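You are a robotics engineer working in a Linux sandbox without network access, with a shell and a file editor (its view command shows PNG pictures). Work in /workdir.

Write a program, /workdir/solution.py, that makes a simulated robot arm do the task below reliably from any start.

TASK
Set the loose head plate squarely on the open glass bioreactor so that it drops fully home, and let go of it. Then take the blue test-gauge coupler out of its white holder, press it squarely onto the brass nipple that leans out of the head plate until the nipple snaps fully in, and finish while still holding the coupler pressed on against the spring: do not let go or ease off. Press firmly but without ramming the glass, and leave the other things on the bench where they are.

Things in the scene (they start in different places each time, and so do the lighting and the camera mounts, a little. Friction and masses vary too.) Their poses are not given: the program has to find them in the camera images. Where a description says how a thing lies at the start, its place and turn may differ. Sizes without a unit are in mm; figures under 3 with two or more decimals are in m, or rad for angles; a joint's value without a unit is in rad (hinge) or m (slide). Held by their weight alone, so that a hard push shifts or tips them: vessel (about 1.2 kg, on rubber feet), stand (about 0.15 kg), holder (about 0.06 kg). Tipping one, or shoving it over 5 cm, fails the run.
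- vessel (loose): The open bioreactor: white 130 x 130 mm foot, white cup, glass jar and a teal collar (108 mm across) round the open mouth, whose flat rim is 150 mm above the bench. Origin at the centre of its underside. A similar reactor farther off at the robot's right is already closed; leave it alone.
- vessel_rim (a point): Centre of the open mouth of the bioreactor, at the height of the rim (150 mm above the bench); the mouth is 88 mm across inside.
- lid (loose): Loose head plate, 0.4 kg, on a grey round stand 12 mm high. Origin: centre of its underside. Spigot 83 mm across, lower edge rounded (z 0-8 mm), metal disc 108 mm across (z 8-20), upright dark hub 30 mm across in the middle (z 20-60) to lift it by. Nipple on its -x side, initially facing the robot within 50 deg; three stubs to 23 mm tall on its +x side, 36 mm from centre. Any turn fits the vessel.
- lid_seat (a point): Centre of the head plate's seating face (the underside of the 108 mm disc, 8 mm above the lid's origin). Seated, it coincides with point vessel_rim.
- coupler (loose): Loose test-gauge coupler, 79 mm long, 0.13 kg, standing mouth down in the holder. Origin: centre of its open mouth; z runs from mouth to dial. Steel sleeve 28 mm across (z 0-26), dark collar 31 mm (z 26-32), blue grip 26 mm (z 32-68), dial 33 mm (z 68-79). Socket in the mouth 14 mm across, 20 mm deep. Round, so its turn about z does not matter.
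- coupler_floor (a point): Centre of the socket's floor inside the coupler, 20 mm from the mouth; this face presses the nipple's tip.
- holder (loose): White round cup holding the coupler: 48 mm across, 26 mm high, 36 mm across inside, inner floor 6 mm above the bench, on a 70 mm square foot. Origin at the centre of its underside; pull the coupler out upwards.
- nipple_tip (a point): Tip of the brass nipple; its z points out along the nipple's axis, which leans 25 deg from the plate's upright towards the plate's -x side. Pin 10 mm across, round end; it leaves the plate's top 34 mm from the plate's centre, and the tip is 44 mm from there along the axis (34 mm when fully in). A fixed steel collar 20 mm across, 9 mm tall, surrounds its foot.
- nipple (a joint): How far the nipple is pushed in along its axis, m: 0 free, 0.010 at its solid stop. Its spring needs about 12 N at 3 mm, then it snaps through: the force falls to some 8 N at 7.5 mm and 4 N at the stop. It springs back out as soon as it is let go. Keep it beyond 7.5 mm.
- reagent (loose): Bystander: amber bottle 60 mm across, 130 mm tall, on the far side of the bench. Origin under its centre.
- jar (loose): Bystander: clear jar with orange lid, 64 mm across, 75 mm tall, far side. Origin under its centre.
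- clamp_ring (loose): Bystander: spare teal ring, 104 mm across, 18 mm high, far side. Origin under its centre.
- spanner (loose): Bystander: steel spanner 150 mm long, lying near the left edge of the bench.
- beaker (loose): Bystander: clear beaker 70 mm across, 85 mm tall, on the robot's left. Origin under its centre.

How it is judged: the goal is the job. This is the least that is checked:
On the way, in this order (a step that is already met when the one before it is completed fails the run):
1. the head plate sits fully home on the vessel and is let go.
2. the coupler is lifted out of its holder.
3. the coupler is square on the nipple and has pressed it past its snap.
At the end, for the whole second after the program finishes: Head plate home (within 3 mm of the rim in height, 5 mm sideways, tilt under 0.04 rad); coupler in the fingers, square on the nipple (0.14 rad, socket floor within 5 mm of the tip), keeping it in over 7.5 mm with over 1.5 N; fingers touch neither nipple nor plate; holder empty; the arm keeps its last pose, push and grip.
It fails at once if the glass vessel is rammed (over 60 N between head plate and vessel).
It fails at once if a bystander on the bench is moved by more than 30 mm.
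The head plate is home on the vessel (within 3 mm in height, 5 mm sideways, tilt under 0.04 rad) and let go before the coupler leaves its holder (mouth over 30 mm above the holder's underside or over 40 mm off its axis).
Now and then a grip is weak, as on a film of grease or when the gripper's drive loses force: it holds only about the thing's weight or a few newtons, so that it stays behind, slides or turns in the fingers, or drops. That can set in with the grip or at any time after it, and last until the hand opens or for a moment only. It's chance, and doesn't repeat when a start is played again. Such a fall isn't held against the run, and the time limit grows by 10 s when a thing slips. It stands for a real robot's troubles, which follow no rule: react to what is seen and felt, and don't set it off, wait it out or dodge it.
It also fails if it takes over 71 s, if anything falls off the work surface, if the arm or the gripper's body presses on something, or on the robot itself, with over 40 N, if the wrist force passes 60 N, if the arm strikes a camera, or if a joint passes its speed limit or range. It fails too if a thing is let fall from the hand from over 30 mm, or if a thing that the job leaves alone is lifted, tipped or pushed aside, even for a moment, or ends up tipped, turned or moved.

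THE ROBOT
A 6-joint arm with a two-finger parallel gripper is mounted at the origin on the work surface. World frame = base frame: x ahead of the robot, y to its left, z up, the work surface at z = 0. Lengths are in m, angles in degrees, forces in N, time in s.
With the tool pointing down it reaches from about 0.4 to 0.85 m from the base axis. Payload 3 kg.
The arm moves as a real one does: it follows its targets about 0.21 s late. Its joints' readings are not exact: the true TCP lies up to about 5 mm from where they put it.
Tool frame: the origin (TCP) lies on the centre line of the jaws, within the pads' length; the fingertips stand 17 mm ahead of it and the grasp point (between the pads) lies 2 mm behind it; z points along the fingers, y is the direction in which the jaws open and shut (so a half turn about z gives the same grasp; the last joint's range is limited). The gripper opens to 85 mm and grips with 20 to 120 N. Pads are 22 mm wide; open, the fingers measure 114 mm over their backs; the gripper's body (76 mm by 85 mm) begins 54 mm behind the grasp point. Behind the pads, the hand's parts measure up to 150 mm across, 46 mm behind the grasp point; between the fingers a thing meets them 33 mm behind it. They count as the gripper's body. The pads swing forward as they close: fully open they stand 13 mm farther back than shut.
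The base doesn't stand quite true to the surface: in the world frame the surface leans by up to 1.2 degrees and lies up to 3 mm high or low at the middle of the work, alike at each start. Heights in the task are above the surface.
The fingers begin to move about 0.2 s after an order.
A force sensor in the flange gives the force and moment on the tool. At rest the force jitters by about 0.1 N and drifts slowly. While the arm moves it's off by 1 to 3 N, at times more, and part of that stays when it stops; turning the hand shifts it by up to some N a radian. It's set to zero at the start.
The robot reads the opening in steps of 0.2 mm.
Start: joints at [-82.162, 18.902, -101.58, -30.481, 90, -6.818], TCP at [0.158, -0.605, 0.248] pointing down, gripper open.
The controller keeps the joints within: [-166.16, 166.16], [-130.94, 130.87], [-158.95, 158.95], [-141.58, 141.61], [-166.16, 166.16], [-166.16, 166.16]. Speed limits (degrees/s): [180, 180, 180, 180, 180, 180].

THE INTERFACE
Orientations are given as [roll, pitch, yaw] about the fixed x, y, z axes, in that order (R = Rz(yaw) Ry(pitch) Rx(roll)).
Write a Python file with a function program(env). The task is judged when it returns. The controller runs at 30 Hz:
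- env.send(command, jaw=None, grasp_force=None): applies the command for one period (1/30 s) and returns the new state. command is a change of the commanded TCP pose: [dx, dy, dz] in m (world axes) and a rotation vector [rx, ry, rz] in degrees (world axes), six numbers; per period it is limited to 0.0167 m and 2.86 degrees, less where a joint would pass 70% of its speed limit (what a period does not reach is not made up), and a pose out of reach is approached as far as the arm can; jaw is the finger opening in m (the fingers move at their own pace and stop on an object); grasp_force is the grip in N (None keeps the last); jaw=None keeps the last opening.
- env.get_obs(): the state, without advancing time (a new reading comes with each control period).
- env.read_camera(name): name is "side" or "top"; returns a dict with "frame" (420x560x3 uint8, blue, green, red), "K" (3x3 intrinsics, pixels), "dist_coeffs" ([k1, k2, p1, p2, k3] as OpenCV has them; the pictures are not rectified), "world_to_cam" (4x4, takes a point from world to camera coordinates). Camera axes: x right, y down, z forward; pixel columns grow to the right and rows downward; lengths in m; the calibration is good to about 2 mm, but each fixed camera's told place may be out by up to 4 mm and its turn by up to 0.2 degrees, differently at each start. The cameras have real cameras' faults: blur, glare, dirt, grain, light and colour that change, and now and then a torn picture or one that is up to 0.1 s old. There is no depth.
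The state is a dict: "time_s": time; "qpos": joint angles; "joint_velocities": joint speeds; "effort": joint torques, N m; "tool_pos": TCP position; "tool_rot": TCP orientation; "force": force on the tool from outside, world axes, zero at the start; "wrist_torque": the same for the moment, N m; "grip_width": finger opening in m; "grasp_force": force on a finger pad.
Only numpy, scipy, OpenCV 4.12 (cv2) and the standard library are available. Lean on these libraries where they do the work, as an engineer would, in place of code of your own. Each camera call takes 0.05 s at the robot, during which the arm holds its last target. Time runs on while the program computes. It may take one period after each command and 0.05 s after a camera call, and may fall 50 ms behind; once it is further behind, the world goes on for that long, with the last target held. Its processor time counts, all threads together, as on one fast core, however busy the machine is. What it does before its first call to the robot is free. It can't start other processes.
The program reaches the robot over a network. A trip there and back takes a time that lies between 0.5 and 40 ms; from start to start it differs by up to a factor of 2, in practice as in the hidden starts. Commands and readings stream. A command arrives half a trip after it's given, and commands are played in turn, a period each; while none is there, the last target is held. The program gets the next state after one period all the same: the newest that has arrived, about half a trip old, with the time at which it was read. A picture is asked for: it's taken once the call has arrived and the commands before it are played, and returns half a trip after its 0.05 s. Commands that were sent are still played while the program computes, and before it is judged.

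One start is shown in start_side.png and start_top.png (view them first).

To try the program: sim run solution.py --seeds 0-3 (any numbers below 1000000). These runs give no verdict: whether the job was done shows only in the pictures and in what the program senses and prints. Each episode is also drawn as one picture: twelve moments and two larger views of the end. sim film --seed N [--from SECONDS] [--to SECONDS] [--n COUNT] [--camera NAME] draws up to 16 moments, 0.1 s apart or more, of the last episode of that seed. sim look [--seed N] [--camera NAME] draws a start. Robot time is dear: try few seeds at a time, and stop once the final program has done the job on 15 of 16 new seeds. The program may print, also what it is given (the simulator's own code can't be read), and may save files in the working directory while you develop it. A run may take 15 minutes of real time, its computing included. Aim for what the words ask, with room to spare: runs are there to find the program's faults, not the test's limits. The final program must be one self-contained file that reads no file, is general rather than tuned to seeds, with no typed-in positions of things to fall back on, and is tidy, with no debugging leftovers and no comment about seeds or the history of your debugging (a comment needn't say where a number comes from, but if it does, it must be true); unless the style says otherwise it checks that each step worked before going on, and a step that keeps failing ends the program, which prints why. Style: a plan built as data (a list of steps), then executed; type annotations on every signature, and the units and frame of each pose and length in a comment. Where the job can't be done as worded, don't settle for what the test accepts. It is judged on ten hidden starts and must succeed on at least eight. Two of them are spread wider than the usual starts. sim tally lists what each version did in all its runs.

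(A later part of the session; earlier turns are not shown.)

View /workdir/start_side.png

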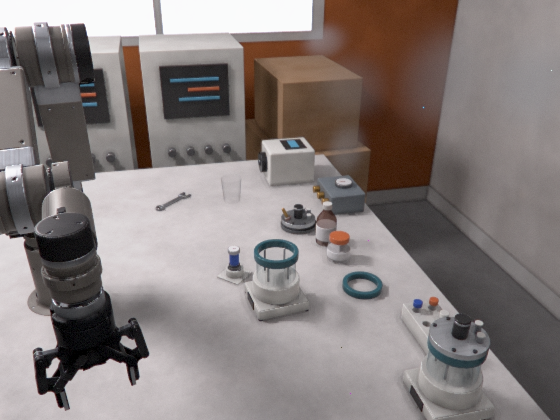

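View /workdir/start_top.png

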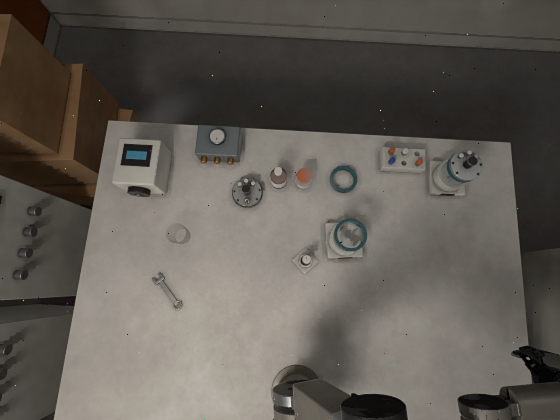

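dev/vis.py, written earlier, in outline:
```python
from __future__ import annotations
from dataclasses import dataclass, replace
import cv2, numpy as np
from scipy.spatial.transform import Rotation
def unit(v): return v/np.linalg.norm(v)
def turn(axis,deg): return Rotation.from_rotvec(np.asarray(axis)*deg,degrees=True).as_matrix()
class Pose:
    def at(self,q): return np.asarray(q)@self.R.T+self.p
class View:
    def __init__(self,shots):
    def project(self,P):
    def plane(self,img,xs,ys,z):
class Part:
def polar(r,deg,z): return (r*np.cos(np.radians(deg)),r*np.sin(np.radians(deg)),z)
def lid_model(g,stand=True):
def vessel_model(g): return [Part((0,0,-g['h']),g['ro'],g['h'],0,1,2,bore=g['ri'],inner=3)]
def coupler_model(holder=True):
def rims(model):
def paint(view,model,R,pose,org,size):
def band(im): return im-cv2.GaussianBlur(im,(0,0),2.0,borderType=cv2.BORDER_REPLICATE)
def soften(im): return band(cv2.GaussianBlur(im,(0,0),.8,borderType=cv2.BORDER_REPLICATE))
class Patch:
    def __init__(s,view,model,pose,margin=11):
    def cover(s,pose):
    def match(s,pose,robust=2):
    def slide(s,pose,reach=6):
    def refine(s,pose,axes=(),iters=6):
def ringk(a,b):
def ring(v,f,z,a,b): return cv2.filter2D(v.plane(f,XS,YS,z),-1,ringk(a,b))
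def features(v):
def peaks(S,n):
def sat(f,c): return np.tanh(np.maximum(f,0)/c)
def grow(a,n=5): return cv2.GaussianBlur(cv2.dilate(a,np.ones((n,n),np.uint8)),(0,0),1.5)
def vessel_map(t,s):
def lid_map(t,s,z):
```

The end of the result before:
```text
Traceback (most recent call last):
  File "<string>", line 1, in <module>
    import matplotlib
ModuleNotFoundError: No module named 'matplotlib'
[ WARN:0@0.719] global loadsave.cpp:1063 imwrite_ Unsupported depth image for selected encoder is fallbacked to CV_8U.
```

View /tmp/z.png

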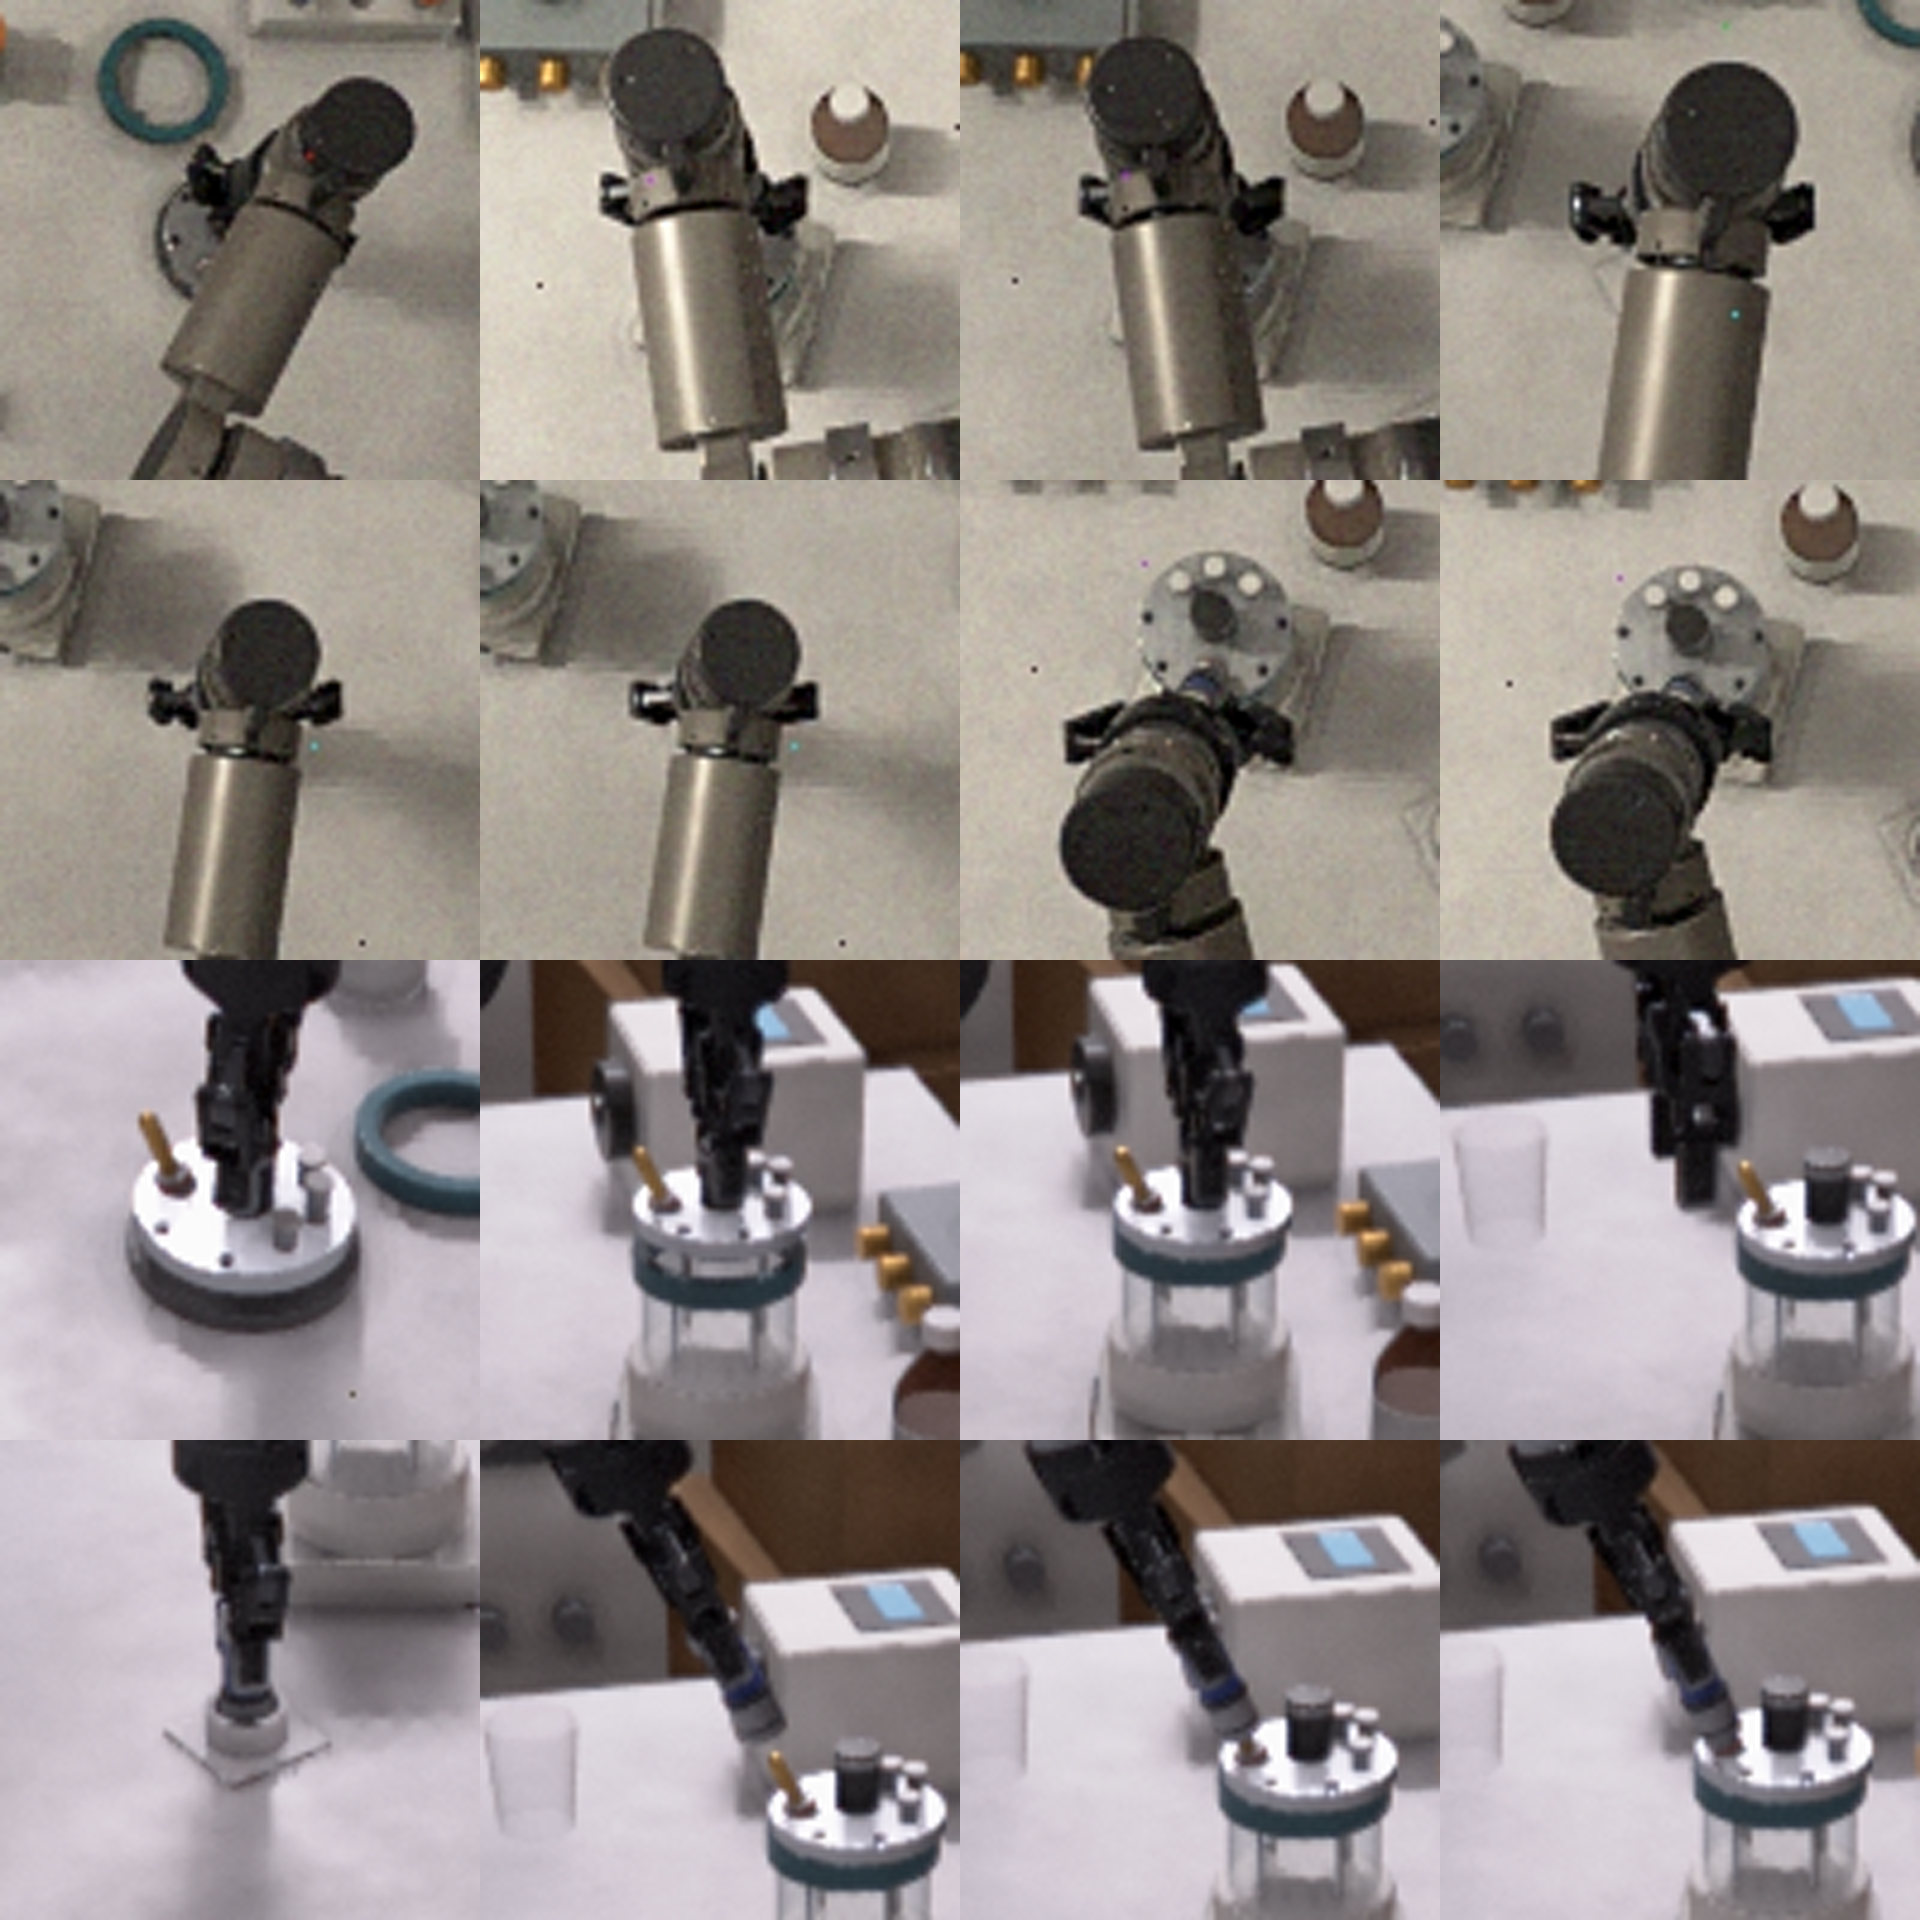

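```bash
cd /workdir; cat > dev/k.py <<'E'
import sys; sys.path.insert(0,'dev')
from vis import *
import pickle
from scipy.optimize import least_squares
np.set_printoptions(precision=4,suppress=True,linewidth=200)
log,shots=pickle.load(open('data/e1.pkl','rb'))
O=[l[2] for l in log]
def fk(q,L):
    R=turn(Z,q[0]); p=np.array([0,0,L[0]])+R@np.array([L[9],L[1],0])
    R=R@turn(Y,q[1]); p=p+R@np.array([L[7],0,L[2]])
    R=R@turn(Y,-q[2]); p=p+R@np.array([L[8],0,L[3]])
    R=R@turn(Y,q[3]); p=p+R@np.array([0,0,L[4]])
    R=R@turn(Z,q[4]-90); p=p+R@np.array([L[5],0,0])
    return p,R
r=least_squares(lambda L:np.concatenate([fk(o['qpos'],L)[0]-o['tool_pos'] for o in O[::10]]),np.ones(10)*.2); print(r.x,np.abs(r.fun).max())
for o in (O[0],O[-1]): print(fk(o['qpos'],r.x)[1][:,0],Rotation.from_euler('xyz',o['tool_rot'],degrees=True).as_matrix()[:,2])
c=np.cumsum([l[0][:3] for l in log],0)+O[0]['tool_pos']
for a,b in ((10.4,11.4),(13,14.1),(22.8,24.1),(33,34.6),(41.5,47.2)):
    print()
    for k,o in enumerate(O):
        if a<o['time_s']<b and (k%2==0): print('%.2f'%o['time_s'],(c[k]*1000).round(1),(o['tool_pos']*1000).round(1),o['force'].round(1),o['wrist_torque'].round(3),round(o['grip_width']*1000,1),round(o['grasp_force']))
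E
python3 dev/k.py
```

```text
[ 0.2755  0.0742  0.3619  0.3148  0.232   0.2099  0.9944 -0.      0.      0.    ] 3.456679387170425e-12
[-0.0002  0.0012 -1.    ] [-0.0002  0.0012 -1.    ]
[ 0.4312  0.0019 -0.9023] [ 0.4312  0.0019 -0.9023]

10.47 [ 626.5 -255.6   44.3] [ 625.7 -255.6   46.4] [-0.   1.2  0.2] [-0.014 -0.013 -0.007] 60.0 0
10.53 [ 626.5 -255.6   43.6] [ 625.7 -255.6   45.7] [0.  1.3 0.2] [-0.012 -0.006 -0.005] 60.0 0
10.60 [ 626.5 -255.6   42.9] [ 625.6 -255.5   45. ] [-0.1  1.2  0.4] [-0.013  0.005 -0.006] 60.0 0
10.67 [ 626.5 -255.6   42.3] [ 625.6 -255.5   44.3] [0.6 1.7 0.1] [-0.028 -0.003 -0.01 ] 60.0 0
10.73 [ 626.5 -255.6   41.6] [ 625.5 -255.5   43.6] [0.3 1.7 0.3] [-0.012 -0.002 -0.01 ] 60.0 0
10.80 [ 626.5 -255.6   40.9] [ 625.5 -255.5   42.8] [0.3 1.3 0.8] [-0.014 -0.     0.004] 60.0 0
10.87 [ 626.5 -255.6   40.6] [ 625.7 -255.5   42.6] [-2.9  2.9 10. ] [0.616 0.376 0.107] 60.0 5
10.93 [ 626.5 -255.6   40.6] [ 625.9 -255.7   42.5] [-4.7  4.  16.8] [1.03  0.601 0.16 ] 60.0 8
11.00 [ 626.5 -255.6   40.6] [ 626.3 -255.9   42.5] [-4.4  4.  16.5] [0.989 0.619 0.151] 60.0 8
11.07 [ 626.5 -255.6   40.6] [ 626.5 -256.    42.5] [-5.3  3.9 18. ] [1.051 0.674 0.163] 60.0 9
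11.13 [ 626.5 -255.6   40.6] [ 626.6 -256.    42.5] [-5.1  4.2 18.8] [1.104 0.713 0.168] 60.0 9
11.20 [ 626.5 -255.6   40.6] [ 626.7 -256.1   42.5] [-5.3  4.7 19.6] [1.12  0.714 0.169] 60.0 10
11.27 [ 626.5 -255.6   40.6] [ 626.7 -256.1   42.5] [-5.2  4.1 19.6] [1.129 0.72  0.157] 60.0 10
11.33 [ 626.5 -255.6   40.6] [ 626.7 -256.1   42.5] [-5.5  4.7 19.5] [1.136 0.727 0.166] 60.0 10

13.07 [ 626.7 -256.1   54.4] [ 626.6 -256.1   54.9] [ 0.3  1.1 -0.8] [-0.006 -0.004 -0.011] 49.3 0
13.13 [ 626.7 -256.1   54.4] [ 626.6 -256.1   54.9] [ 0.   1.3 -0.5] [-0.003 -0.013 -0.015] 39.2 0
13.20 [ 626.7 -256.1   54.4] [ 626.6 -256.1   55. ] [ 6.3 14.5  9.8] [ 2.113 -1.05  -0.016] 29.4 18
13.27 [ 626.7 -256.1   54.4] [ 626.8 -256.2   55.3] [-1.   1.1  1.1] [0.096 0.099 0.009] 28.2 79
13.33 [ 626.7 -256.1   54.4] [ 626.9 -256.2   55.4] [-1.2  1.   1.3] [0.122 0.084 0.014] 28.2 79
13.40 [ 626.7 -256.1   54.4] [ 626.8 -256.2   55.3] [-0.9  0.9  1.6] [0.12  0.092 0.014] 28.2 79
13.47 [ 626.7 -256.1   54.4] [ 626.8 -256.2   55.4] [-1.2  1.1  1. ] [0.114 0.088 0.01 ] 28.2 79
13.53 [ 626.7 -256.1   54.4] [ 626.8 -256.2   55.3] [-1.1  1.2  0.9] [0.11  0.086 0.017] 28.2 79
13.60 [ 626.7 -256.1   54.4] [ 626.8 -256.2   55.3] [-1.1  0.9  1.3] [0.107 0.083 0.015] 28.2 79
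13.67 [ 626.7 -256.1   54.4] [ 626.9 -256.2   55.4] [-0.8  1.   1.2] [0.119 0.088 0.013] 28.2 79
13.73 [ 626.7 -256.1   54.4] [ 626.9 -256.2   55.4] [-0.9  1.3  1.5] [0.109 0.084 0.006] 28.2 79
13.80 [ 626.7 -256.1   54.4] [ 626.8 -256.2   55.3] [-1.1  1.   1.1] [0.11  0.087 0.015] 28.2 79
13.87 [ 626.7 -256.1   54.4] [ 626.9 -256.2   55.4] [-0.7  1.1  1.2] [0.115 0.085 0.013] 28.2 79
13.93 [ 626.7 -256.1   54.4] [ 626.8 -256.2   55.4] [-0.7  0.8  0.9] [0.117 0.09  0.011] 28.2 79
14.00 [ 626.7 -256.1   54.4] [ 626.9 -256.2   55.4] [-0.8  0.8  1. ] [0.116 0.085 0.009] 28.2 79
14.07 [ 626.7 -256.1   54.4] [ 626.8 -256.1   55.3] [-0.8  1.   1.2] [0.117 0.092 0.008] 28.2 79

22.84 [628.  189.7 193.8] [627.9 189.4 196.5] [-0.5  2.4 -4. ] [-0.016 -0.029 -0.019] 28.2 79
22.91 [628.  189.7 193.1] [627.9 189.4 195.9] [-0.7  2.3 -3.8] [-0.019 -0.026 -0.011] 28.2 79
22.98 [628.  189.7 192.4] [627.9 189.3 195.2] [-0.4  2.4 -3.5] [-0.022 -0.03  -0.015] 28.2 79
23.04 [628.  189.7 191.8] [627.9 189.4 194.5] [-0.6  2.7 -3.8] [-0.023 -0.029 -0.017] 28.2 79
23.11 [628.  189.7 191.1] [627.9 189.4 193.9] [-0.8  1.9 -3.6] [-0.02  -0.024 -0.011] 28.2 79
23.18 [628.  189.7 190.4] [627.9 189.4 193.2] [-0.5  2.6 -3.8] [-0.019 -0.023 -0.006] 28.2 79
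23.24 [628.  189.7 189.8] [627.9 189.3 192.5] [-0.7  2.4 -3.8] [-0.021 -0.031 -0.017] 28.2 79
23.31 [628.  189.7 189.1] [627.9 189.4 191.9] [-0.6  2.6 -3.5] [-0.023 -0.025 -0.026] 28.2 79
23.38 [628.  189.7 188.4] [627.9 189.4 191.2] [-0.6  2.9 -3.5] [-0.031 -0.027 -0.021] 28.2 79
23.44 [628.  189.7 187.8] [627.9 189.4 190.5] [-0.8  2.2 -3.4] [-0.016 -0.032 -0.019] 28.2 79
23.51 [628.  189.7 187.1] [627.9 189.4 189.9] [-0.8  2.2 -3.4] [-0.014 -0.027 -0.012] 28.2 79
23.57 [628.  189.7 186.4] [628.  189.4 189.2] [-0.9  2.4 -1.8] [-0.038 -0.023 -0.014] 28.2 79
23.64 [628.  189.7 185.8] [628.3 189.4 189.1] [-1.9  2.2  2.2] [-0.147  0.098 -0.026] 28.2 80
23.71 [628.  189.7 185.8] [628.6 189.5 189. ] [-3.5  1.9  8.1] [-0.23   0.387 -0.019] 28.2 80
23.77 [628.  189.7 185.8] [628.9 189.5 189. ] [-4.7  1.7 12.6] [-0.319  0.722 -0.029] 28.2 81
23.84 [628.  189.7 185.8] [629.1 189.5 189. ] [-8.3  0.7 16.4] [-0.434  1.315 -0.026] 28.2 81
23.91 [628.  189.7 185.8] [629.1 189.6 189. ] [-9.6  0.7 18.1] [-0.482  1.568 -0.014] 28.2 81
23.98 [628.  189.7 185.8] [629.2 189.6 188.9] [-10.2   0.6  18.8] [-0.496  1.696 -0.024] 28.2 82
24.04 [628.  189.7 185.8] [629.2 189.6 189. ] [-10.8   0.7  19.3] [-0.505  1.766 -0.023] 28.2 82

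33.04 [505.7   6.9  61.1] [505.8   6.7  61.8] [-0.3  2.8 -0.4] [-0.064 -0.012 -0.01 ] 32.4 12
33.11 [505.7   6.9  61.1] [505.8   6.7  61.8] [-0.3  2.7  0.1] [-0.066 -0.012 -0.009] 32.4 12
33.17 [505.7   6.9  61.1] [505.8   6.7  61.8] [-0.5  2.5 -0.4] [-0.061 -0.007 -0.016] 32.4 12
33.24 [505.7   6.9  61.1] [505.8   6.7  61.8] [-0.3  2.7 -0.3] [-0.058 -0.02  -0.01 ] 32.4 12
33.31 [505.7   6.9  61.1] [505.8   6.7  61.8] [-0.3  2.4 -0.3] [-0.065 -0.007 -0.015] 32.4 12
33.38 [505.7   6.9  61.1] [505.8   6.7  61.8] [-0.4  2.4 -0.4] [-0.059 -0.012 -0.007] 32.4 12
33.44 [505.7   6.9  61.1] [505.8   6.7  61.8] [-0.1  2.3 -0.4] [-0.06  -0.01  -0.009] 32.4 12
33.51 [505.7   6.9  61.1] [505.8   6.7  61.8] [-0.4  2.5 -0.5] [-0.071 -0.016 -0.005] 32.4 12
33.58 [505.7   6.9  61.1] [505.8   6.7  61.8] [-0.6  2.6 -0.3] [-0.063 -0.004 -0.017] 32.4 12
33.64 [505.7   6.9  61.1] [505.8   6.7  61.8] [-0.   2.8 -0.4] [-0.064 -0.014 -0.006] 32.4 12
33.71 [505.7   6.9  61.1] [505.8   6.7  61.8] [-0.3  2.4 -0.2] [-0.067 -0.014 -0.013] 32.4 12
33.77 [505.7   6.9  61.1] [505.8   6.7  61.8] [-0.2  2.4  0.2] [-0.063 -0.019 -0.01 ] 32.4 12
34.27 [505.7   6.9  62.2] [505.8   6.7  61.8] [-0.3  2.6 -0.4] [-0.07  -0.009 -0.002] 32.4 12
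34.33 [505.7   6.9  65.5] [505.8   6.7  61.8] [-0.2  2.5 -0.3] [-0.063 -0.007 -0.006] 32.4 12
34.40 [505.7   6.9  70.9] [505.8   6.7  61.8] [-0.2  2.7 -0.4] [-0.063 -0.012 -0.01 ] 32.4 12
34.47 [505.7   6.9  78.4] [505.6   6.7  62.2] [-0.1  2.5 -1.9] [-0.024 -0.007 -0.01 ] 32.4 12
34.53 [505.7   6.9  87.8] [505.1   6.8  64.9] [-0.7  3.  -1.9] [-0.026 -0.016 -0.016] 32.4 12

41.56 [554.4 189.6 254.1] [553.3 189.3 256.6] [-2.2  2.5 -0.6] [0.149 0.671 0.055] 30.6 79
41.62 [554.6 189.6 253.5] [553.6 189.3 256. ] [-2.   3.  -0.7] [0.125 0.681 0.044] 30.6 79
41.69 [554.9 189.6 252.9] [553.9 189.3 255.4] [-2.3  2.7 -1.1] [0.116 0.698 0.04 ] 30.6 79
41.76 [555.2 189.6 252.3] [554.2 189.3 254.7] [-2.6  3.3 -0.7] [0.112 0.699 0.035] 30.6 79
41.83 [555.5 189.6 251.7] [554.5 189.2 254.2] [-2.9  2.9 -1.1] [0.116 0.71  0.036] 30.6 79
41.89 [555.8 189.6 251.1] [554.8 189.2 253.6] [-3.1  3.1 -1.1] [0.122 0.714 0.039] 30.6 79
41.96 [556.  189.6 250.5] [555.  189.2 253. ] [-2.9  3.3 -0.9] [0.126 0.712 0.035] 30.6 79
42.02 [556.3 189.6 249.9] [555.3 189.3 252.4] [-2.8  2.9 -0.8] [ 0.02   0.713 -0.005] 30.6 79
42.09 [556.6 189.6 249.3] [555.6 189.3 251.8] [-2.7  2.8 -0.7] [-0.     0.717 -0.012] 30.6 79
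42.16 [556.9 189.6 248.7] [555.9 189.3 251.2] [-2.5  2.3 -0.7] [ 0.015  0.711 -0.008] 30.6 79
42.23 [557.2 189.6 248.1] [556.2 189.3 250.6] [-2.6  2.4 -0.7] [ 0.024  0.725 -0.006] 30.6 79
42.29 [557.5 189.6 247.5] [556.4 189.3 250. ] [-2.8  2.5 -0.3] [0.011 0.736 0.002] 30.6 79
42.36 [557.7 189.6 246.8] [556.7 189.3 249.4] [-2.4  2.6 -0. ] [ 0.031  0.733 -0.003] 30.6 79
42.42 [558.  189.6 246.2] [557.  189.3 248.8] [-2.4  2.9 -0.6] [0.026 0.742 0.001] 30.6 79
42.49 [558.3 189.6 245.6] [557.3 189.3 248.2] [-2.3  2.8 -0.6] [0.035 0.749 0.013] 30.6 79
42.56 [558.6 189.6 245. ] [557.6 189.3 247.6] [-2.3  2.8 -0.2] [0.037 0.751 0.007] 30.6 79
42.62 [558.9 189.6 244.4] [557.9 189.3 247. ] [-2.7  2.4 -0.8] [0.049 0.757 0.016] 30.6 79
42.69 [559.1 189.6 243.8] [558.2 189.3 246.4] [-2.8  2.3 -0.6] [0.053 0.764 0.013] 30.6 79
42.76 [559.4 189.6 243.2] [558.4 189.3 245.8] [-3.2  3.  -0.9] [0.07  0.757 0.011] 30.6 79
42.83 [559.7 189.6 242.6] [558.7 189.3 245.2] [-2.8  2.8 -0.7] [-0.008  0.751 -0.022] 30.6 79
42.89 [560.  189.6 242. ] [559.  189.4 244.5] [-2.5  2.2 -0.7] [-0.035  0.763 -0.036] 30.6 79
42.96 [560.3 189.6 241.4] [559.3 189.4 244. ] [-3.2  1.8 -0.9] [-0.028  0.762 -0.033] 30.6 79
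43.02 [560.6 189.6 240.8] [559.5 189.4 243.4] [-2.9  2.2 -0.5] [-0.012  0.774 -0.028] 30.6 79
43.09 [560.8 189.6 240.2] [559.8 189.4 242.8] [-3.1  2.2 -0.6] [-0.02   0.772 -0.025] 30.6 79
43.16 [561.1 189.6 239.6] [560.1 189.4 242.2] [-3.8  2.2  0.6] [-0.017  0.783 -0.021] 30.6 79
43.23 [561.4 189.6 239. ] [560.5 189.4 241.8] [-4.5  2.2  2.2] [-0.037  0.812 -0.04 ] 30.6 79
43.29 [561.7 189.6 238.4] [560.8 189.4 241.4] [-6.   1.7  4.2] [-0.085  0.836 -0.045] 30.6 79
43.36 [561.7 189.6 238.4] [561.2 189.4 241. ] [-6.4  1.9  5.8] [-0.09   0.849 -0.055] 30.6 80
43.42 [561.7 189.6 238.4] [561.5 189.4 240.5] [-6.2  2.6  6.9] [-0.099  0.851 -0.058] 30.6 80
43.49 [561.7 189.6 238.4] [561.7 189.5 240.3] [-7.   2.5  8.2] [-0.11   0.872 -0.062] 30.6 80
43.56 [561.7 189.6 238.4] [561.8 189.5 240.1] [-7.4  2.1  8.3] [-0.118  0.864 -0.061] 30.6 80
43.62 [561.7 189.6 238.4] [561.9 189.5 240. ] [-7.3  2.1  8.6] [-0.128  0.869 -0.07 ] 30.6 80
43.69 [561.7 189.6 238.4] [561.9 189.5 240. ] [-7.6  2.6  8.4] [-0.129  0.874 -0.07 ] 30.6 80
43.76 [561.7 189.6 238.4] [561.9 189.5 239.9] [-7.1  1.9  8.6] [-0.135  0.872 -0.071] 30.6 80
43.83 [561.7 189.6 238.4] [561.9 189.5 239.9] [-7.3  2.3  8.8] [-0.129  0.885 -0.067] 30.6 80
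43.89 [561.7 189.6 238.4] [561.9 189.5 239.9] [-7.4  2.2  8.4] [-0.118  0.879 -0.072] 30.6 80
43.96 [561.7 189.6 238.4] [561.9 189.5 239.9] [-7.4  2.2  8.5] [-0.133  0.883 -0.07 ] 30.6 80
44.02 [561.7 189.6 238.4] [561.9 189.5 239.9] [-7.1  1.9  8.7] [-0.126  0.879 -0.07 ] 30.6 80
44.52 [561.8 189.6 238.2] [561.9 189.5 239.9] [-7.6  1.9  8.3] [-0.127  0.878 -0.067] 30.6 80
44.58 [561.9 189.6 237.9] [561.9 189.5 239.9] [-7.5  2.1  8.6] [-0.124  0.873 -0.066] 30.6 80
44.65 [562.  189.6 237.6] [561.9 189.5 239.9] [-7.3  2.2  8.5] [-0.135  0.877 -0.07 ] 30.6 80
44.72 [562.2 189.6 237.3] [561.9 189.5 239.6] [-6.9  2.   8.3] [-0.109  0.842 -0.058] 30.6 80
44.78 [562.3 189.6 237. ] [562.  189.5 239.3] [-7.4  1.8  9. ] [-0.138  0.826 -0.082] 30.6 80
44.85 [562.5 189.6 236.7] [562.1 189.5 239. ] [-7.7  2.1  9.2] [-0.147  0.803 -0.075] 30.6 80
44.92 [562.6 189.6 236.4] [562.1 189.5 238.6] [-7.6  1.7  9.3] [-0.155  0.763 -0.095] 30.6 80
44.98 [562.7 189.6 236.1] [562.2 189.5 238.4] [-7.4  1.2  8.3] [-0.194  0.814 -0.105] 30.6 80
45.05 [562.9 189.6 235.8] [562.6 189.6 238.3] [-7.9  1.5  9.1] [-0.259  0.863 -0.14 ] 30.6 80
45.12 [563.  189.6 235.5] [562.7 189.7 238.1] [-7.7  1.6  8.7] [-0.273  0.865 -0.144] 30.6 80
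45.18 [563.2 189.6 235.2] [562.9 189.7 237.7] [-7.6  1.   8.3] [-0.287  0.861 -0.147] 30.6 80
45.25 [563.3 189.6 234.9] [563.  189.7 237.4] [-7.9  1.4  8.2] [-0.292  0.854 -0.14 ] 30.6 80
45.32 [563.4 189.6 234.6] [563.1 189.7 237.1] [-7.2  1.4  7.8] [-0.3    0.839 -0.16 ] 30.6 80
45.38 [563.6 189.6 234.3] [563.2 189.8 236.7] [-7.3  1.2  7.6] [-0.29   0.833 -0.156] 30.6 80
45.45 [563.7 189.6 234. ] [563.3 189.8 236.4] [-6.7  1.3  7.2] [-0.29   0.829 -0.143] 30.6 80
45.52 [563.9 189.6 233.7] [563.4 189.8 236. ] [-6.5  1.3  6.4] [-0.283  0.818 -0.142] 30.6 80
45.58 [564.  189.6 233.4] [563.6 189.9 235.7] [-6.3  1.   6. ] [-0.282  0.808 -0.143] 30.6 80
45.65 [564.1 189.6 233.1] [563.7 189.9 235.3] [-6.1  0.9  6. ] [-0.274  0.807 -0.133] 30.6 80
45.72 [564.3 189.6 232.8] [563.8 189.9 235. ] [-5.8  2.1  5.6] [-0.123  0.814 -0.067] 30.6 80
45.78 [564.4 189.6 232.5] [564.  189.6 234.5] [-5.7  2.5  4.9] [0.055 0.786 0.011] 30.6 80
45.85 [564.6 189.6 232.2] [564.1 189.5 234. ] [-5.2  3.4  4.2] [0.175 0.761 0.053] 30.6 79
45.92 [564.7 189.6 231.9] [564.2 189.5 233.5] [-4.9  3.8  3.2] [0.227 0.745 0.084] 30.6 79
45.98 [564.9 189.6 231.6] [564.3 189.4 233.1] [-4.7  3.9  3.2] [0.261 0.727 0.107] 30.6 79
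46.05 [565.  189.6 231.3] [564.4 189.4 232.8] [-4.1  3.5  2.3] [0.251 0.73  0.104] 30.6 79
46.12 [565.1 189.6 231. ] [564.6 189.5 232.7] [-5.6  3.5  5.3] [0.219 0.758 0.082] 30.6 79
46.18 [565.3 189.6 230.7] [564.9 189.5 232.6] [-6.4  3.3  7.6] [0.161 0.783 0.065] 30.6 80
46.25 [565.4 189.6 230.4] [565.1 189.5 232.6] [-7.8  3.1  9.6] [0.121 0.81  0.052] 30.6 80
46.32 [565.6 189.6 230.1] [565.3 189.5 232.6] [-8.6  2.8 11. ] [0.091 0.834 0.031] 30.6 80
46.38 [565.7 189.6 229.8] [565.6 189.6 232.5] [-9.6  2.9 13.4] [ 0.023  0.861 -0.003] 30.6 80
46.45 [565.8 189.6 229.5] [565.8 189.6 232.5] [-10.8   2.6  15.6] [-0.01   0.887 -0.016] 30.6 80
46.52 [566.  189.6 229.2] [566.  189.6 232.5] [-12.    2.2  17.2] [-0.05   0.911 -0.032] 30.6 81
46.58 [566.1 189.6 228.9] [566.3 189.7 232.5] [-13.1   2.   19.1] [-0.075  0.921 -0.059] 30.6 81
46.65 [566.3 189.6 228.6] [566.5 189.7 232.5] [-13.8   2.1  21. ] [-0.125  0.947 -0.073] 30.6 81
46.72 [566.3 189.6 228.4] [566.7 189.7 232.4] [-15.2   1.5  23. ] [-0.162  0.97  -0.098] 30.6 81
46.78 [566.3 189.6 228.4] [567.  189.7 232.4] [-16.2   1.6  25.1] [-0.201  0.971 -0.118] 30.6 81
46.85 [566.3 189.6 228.4] [567.2 189.8 232.5] [-16.6   1.5  26.5] [-0.227  0.984 -0.118] 30.6 81
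46.92 [566.3 189.6 228.4] [567.3 189.8 232.4] [-16.6   1.3  27.2] [-0.251  0.987 -0.132] 30.6 81
46.98 [566.3 189.6 228.4] [567.4 189.8 232.4] [-17.    1.1  27.7] [-0.259  0.985 -0.127] 30.6 81
47.05 [566.3 189.6 228.4] [567.4 189.8 232.4] [-17.    0.9  28.3] [-0.268  0.998 -0.124] 30.6 81
47.12 [566.3 189.6 228.4] [567.4 189.8 232.5] [-17.1   1.2  28. ] [-0.264  0.988 -0.136] 30.6 81
47.18 [566.3 189.6 228.4] [567.4 189.8 232.4] [-16.9   1.2  27.7] [-0.265  0.991 -0.135] 30.6 81
```

```bash
cd /workdir; cat > dev/k2.py <<'E'
import pickle,numpy as np
np.set_printoptions(precision=3,suppress=True,linewidth=200)
log,shots=pickle.load(open('data/e1.pkl','rb'))
O=[l[2] for l in log]
for a,b in ((31.8,32.6),(34.4,36.0)):
    print()
    for k,o in enumerate(O):
        if a<o['time_s']<b and k%2==0: print('%.2f'%o['time_s'],(o['tool_pos']*1000).round(1),o['force'].round(1),o['wrist_torque'].round(3),round(o['grip_width']*1000,1),round(o['grasp_force'],1))
from scipy.spatial.transform import Rotation
S=[o for o in O if 39.3<o['time_s']<43.1]
R=Rotation.from_euler('xyz',S[0]['tool_rot'],degrees=True).as_matrix()
F=np.array([o['force'] for o in S])@R; M=np.array([o['wrist_torque'] for o in S])@R
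print(np.polyfit(M[:,1],F[:,0],1)**-1)
for a,b in ((7.8,10.7),(21.9,23.5)):
    S=[o for o in O if a<o['time_s']<b]; print(np.array([np.r_[o['force'],o['wrist_torque']] for o in S]).std(0),np.ptp([np.r_[o['force'],o['wrist_torque']] for o in S],axis=0))
F=np.array([o['force'] for o in O]); t=np.array([o['time_s'] for o in O])
for a,b in ((1.4,5),(5.8,7),(14.9,16),(16.7,19.5),(26.5,28.5),(34.3,36),(36.6,38.2)): m=(t>a)&(t<b); print(a,F[m].min(0),F[m].max(0))
E
python3 dev/k2.py
```

```text

32.24 [505.7   6.7  61.7] [-0.4  2.6  0.2] [-0.019 -0.01  -0.005] 60.0 0.0
32.31 [505.6   6.7  61.6] [-0.4  2.9  0.4] [-0.021 -0.009 -0.008] 60.0 0.0
32.38 [505.6   6.7  61.6] [-0.5  3.   0.1] [-0.025 -0.009 -0.006] 60.0 0.0
32.44 [505.6   6.7  61.7] [-0.2  3.   0.1] [-0.021 -0.018 -0.005] 58.6 0.0
32.51 [505.6   6.7  61.6] [-0.5  2.6 -0.1] [-0.021 -0.011 -0.012] 49.3 0.0
32.58 [505.6   6.7  61.6] [-0.4  2.8  0.3] [-0.021 -0.01  -0.013] 39.2 0.0

34.47 [505.6   6.7  62.2] [-0.1  2.5 -1.9] [-0.024 -0.007 -0.01 ] 32.4 12.4
34.53 [505.1   6.8  64.9] [-0.7  3.  -1.9] [-0.026 -0.016 -0.016] 32.4 12.1
34.60 [504.9   6.8  70.1] [-1.   3.  -1.7] [-0.02  -0.02  -0.017] 30.6 79.0
34.67 [504.6   6.9  77. ] [ 0.   2.7 -2.8] [-0.002 -0.028 -0.008] 30.6 79.0
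34.73 [503.6   7.   85. ] [-0.8  2.5 -3. ] [-0.015 -0.04  -0.02 ] 30.6 79.0
34.80 [502.    7.2  94. ] [-0.1  1.9 -2.7] [ 0.006  0.091 -0.007] 30.6 79.0
34.87 [501.6   7.3 105.3] [-0.6  1.7 -1.8] [-0.007 -0.013 -0.008] 30.6 79.0
34.93 [501.9   7.2 118.5] [-1.2  2.8 -2.4] [-0.002 -0.027 -0.014] 30.6 79.0
35.00 [502.3   7.2 132.8] [-1.8  2.8 -1.8] [-0.013 -0.021 -0.003] 30.6 79.0
35.07 [502.6   7.1 147.9] [-1.2  2.3 -3.5] [-0.01  -0.024 -0.011] 30.6 79.0
35.13 [503.    7.1 163.8] [-1.   2.8 -3. ] [-0.01  -0.026 -0.016] 30.6 79.0
35.20 [503.3   7.1 180. ] [-0.8  3.2 -2. ] [-0.012 -0.024 -0.017] 30.6 79.0
35.27 [503.5   7.  196.3] [-0.   1.2 -1.2] [-0.007 -0.026 -0.014] 30.6 79.0
35.33 [503.7   7.  212.4] [-0.5  2.2 -2.2] [-0.006 -0.026 -0.012] 30.6 79.0
35.40 [503.9   7.  228.1] [-1.4  4.2 -0.4] [-0.003 -0.029 -0.008] 30.6 79.0
35.47 [504.    7.  243.2] [-1.3  3.4 -1.9] [-0.008 -0.022 -0.009] 30.6 79.0
35.53 [504.    7.  257.2] [-1.3  3.7 -1.4] [-0.008 -0.026 -0.011] 30.6 79.0
35.60 [504.    6.9 270.1] [-0.5  2.1 -1.3] [ 0.005 -0.019 -0.009] 30.6 79.0
35.67 [504.    7.  281.4] [-0.3  2.7 -1.5] [-0.009 -0.016  0.002] 30.6 79.0
35.73 [503.9   7.  291.2] [-0.1  2.4 -2.3] [-0.007 -0.017 -0.005] 30.6 79.0
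35.80 [503.8   7.  299.1] [ 0.   2.3 -0.9] [-0.018 -0.032 -0.011] 30.6 79.0
35.87 [503.7   7.  305.1] [-0.   3.1 -1.8] [-0.007 -0.013 -0.014] 30.6 79.0
35.93 [504.    7.  310.1] [-0.2  2.6 -1.5] [-0.012 -0.014 -0.001] 30.6 79.0
[0.232 2.28 ]
[0.249 0.254 0.299 0.005 0.005 0.006] [1.555 1.186 1.779 0.027 0.027 0.027]
[0.243 0.335 0.245 0.006 0.003 0.005] [1.022 1.378 1.151 0.027 0.012 0.025]
1.4 [-2.517 -2.238 -1.86 ] [1.819 2.567 1.446]
5.8 [-0.897 -0.365 -0.966] [2.725 3.221 1.43 ]
14.9 [-1.289 -0.042 -6.398] [ 1.421  2.868 -2.537]
16.7 [-2.298 -0.695 -6.541] [ 1.906  3.894 -2.883]
26.5 [-1.839  1.446 -2.941] [0.949 4.945 1.435]
34.3 [-1.927  1.178 -3.542] [ 0.553  4.247 -0.332]
36.6 [-2.528  0.705 -3.343] [1.211 3.924 1.832]
```

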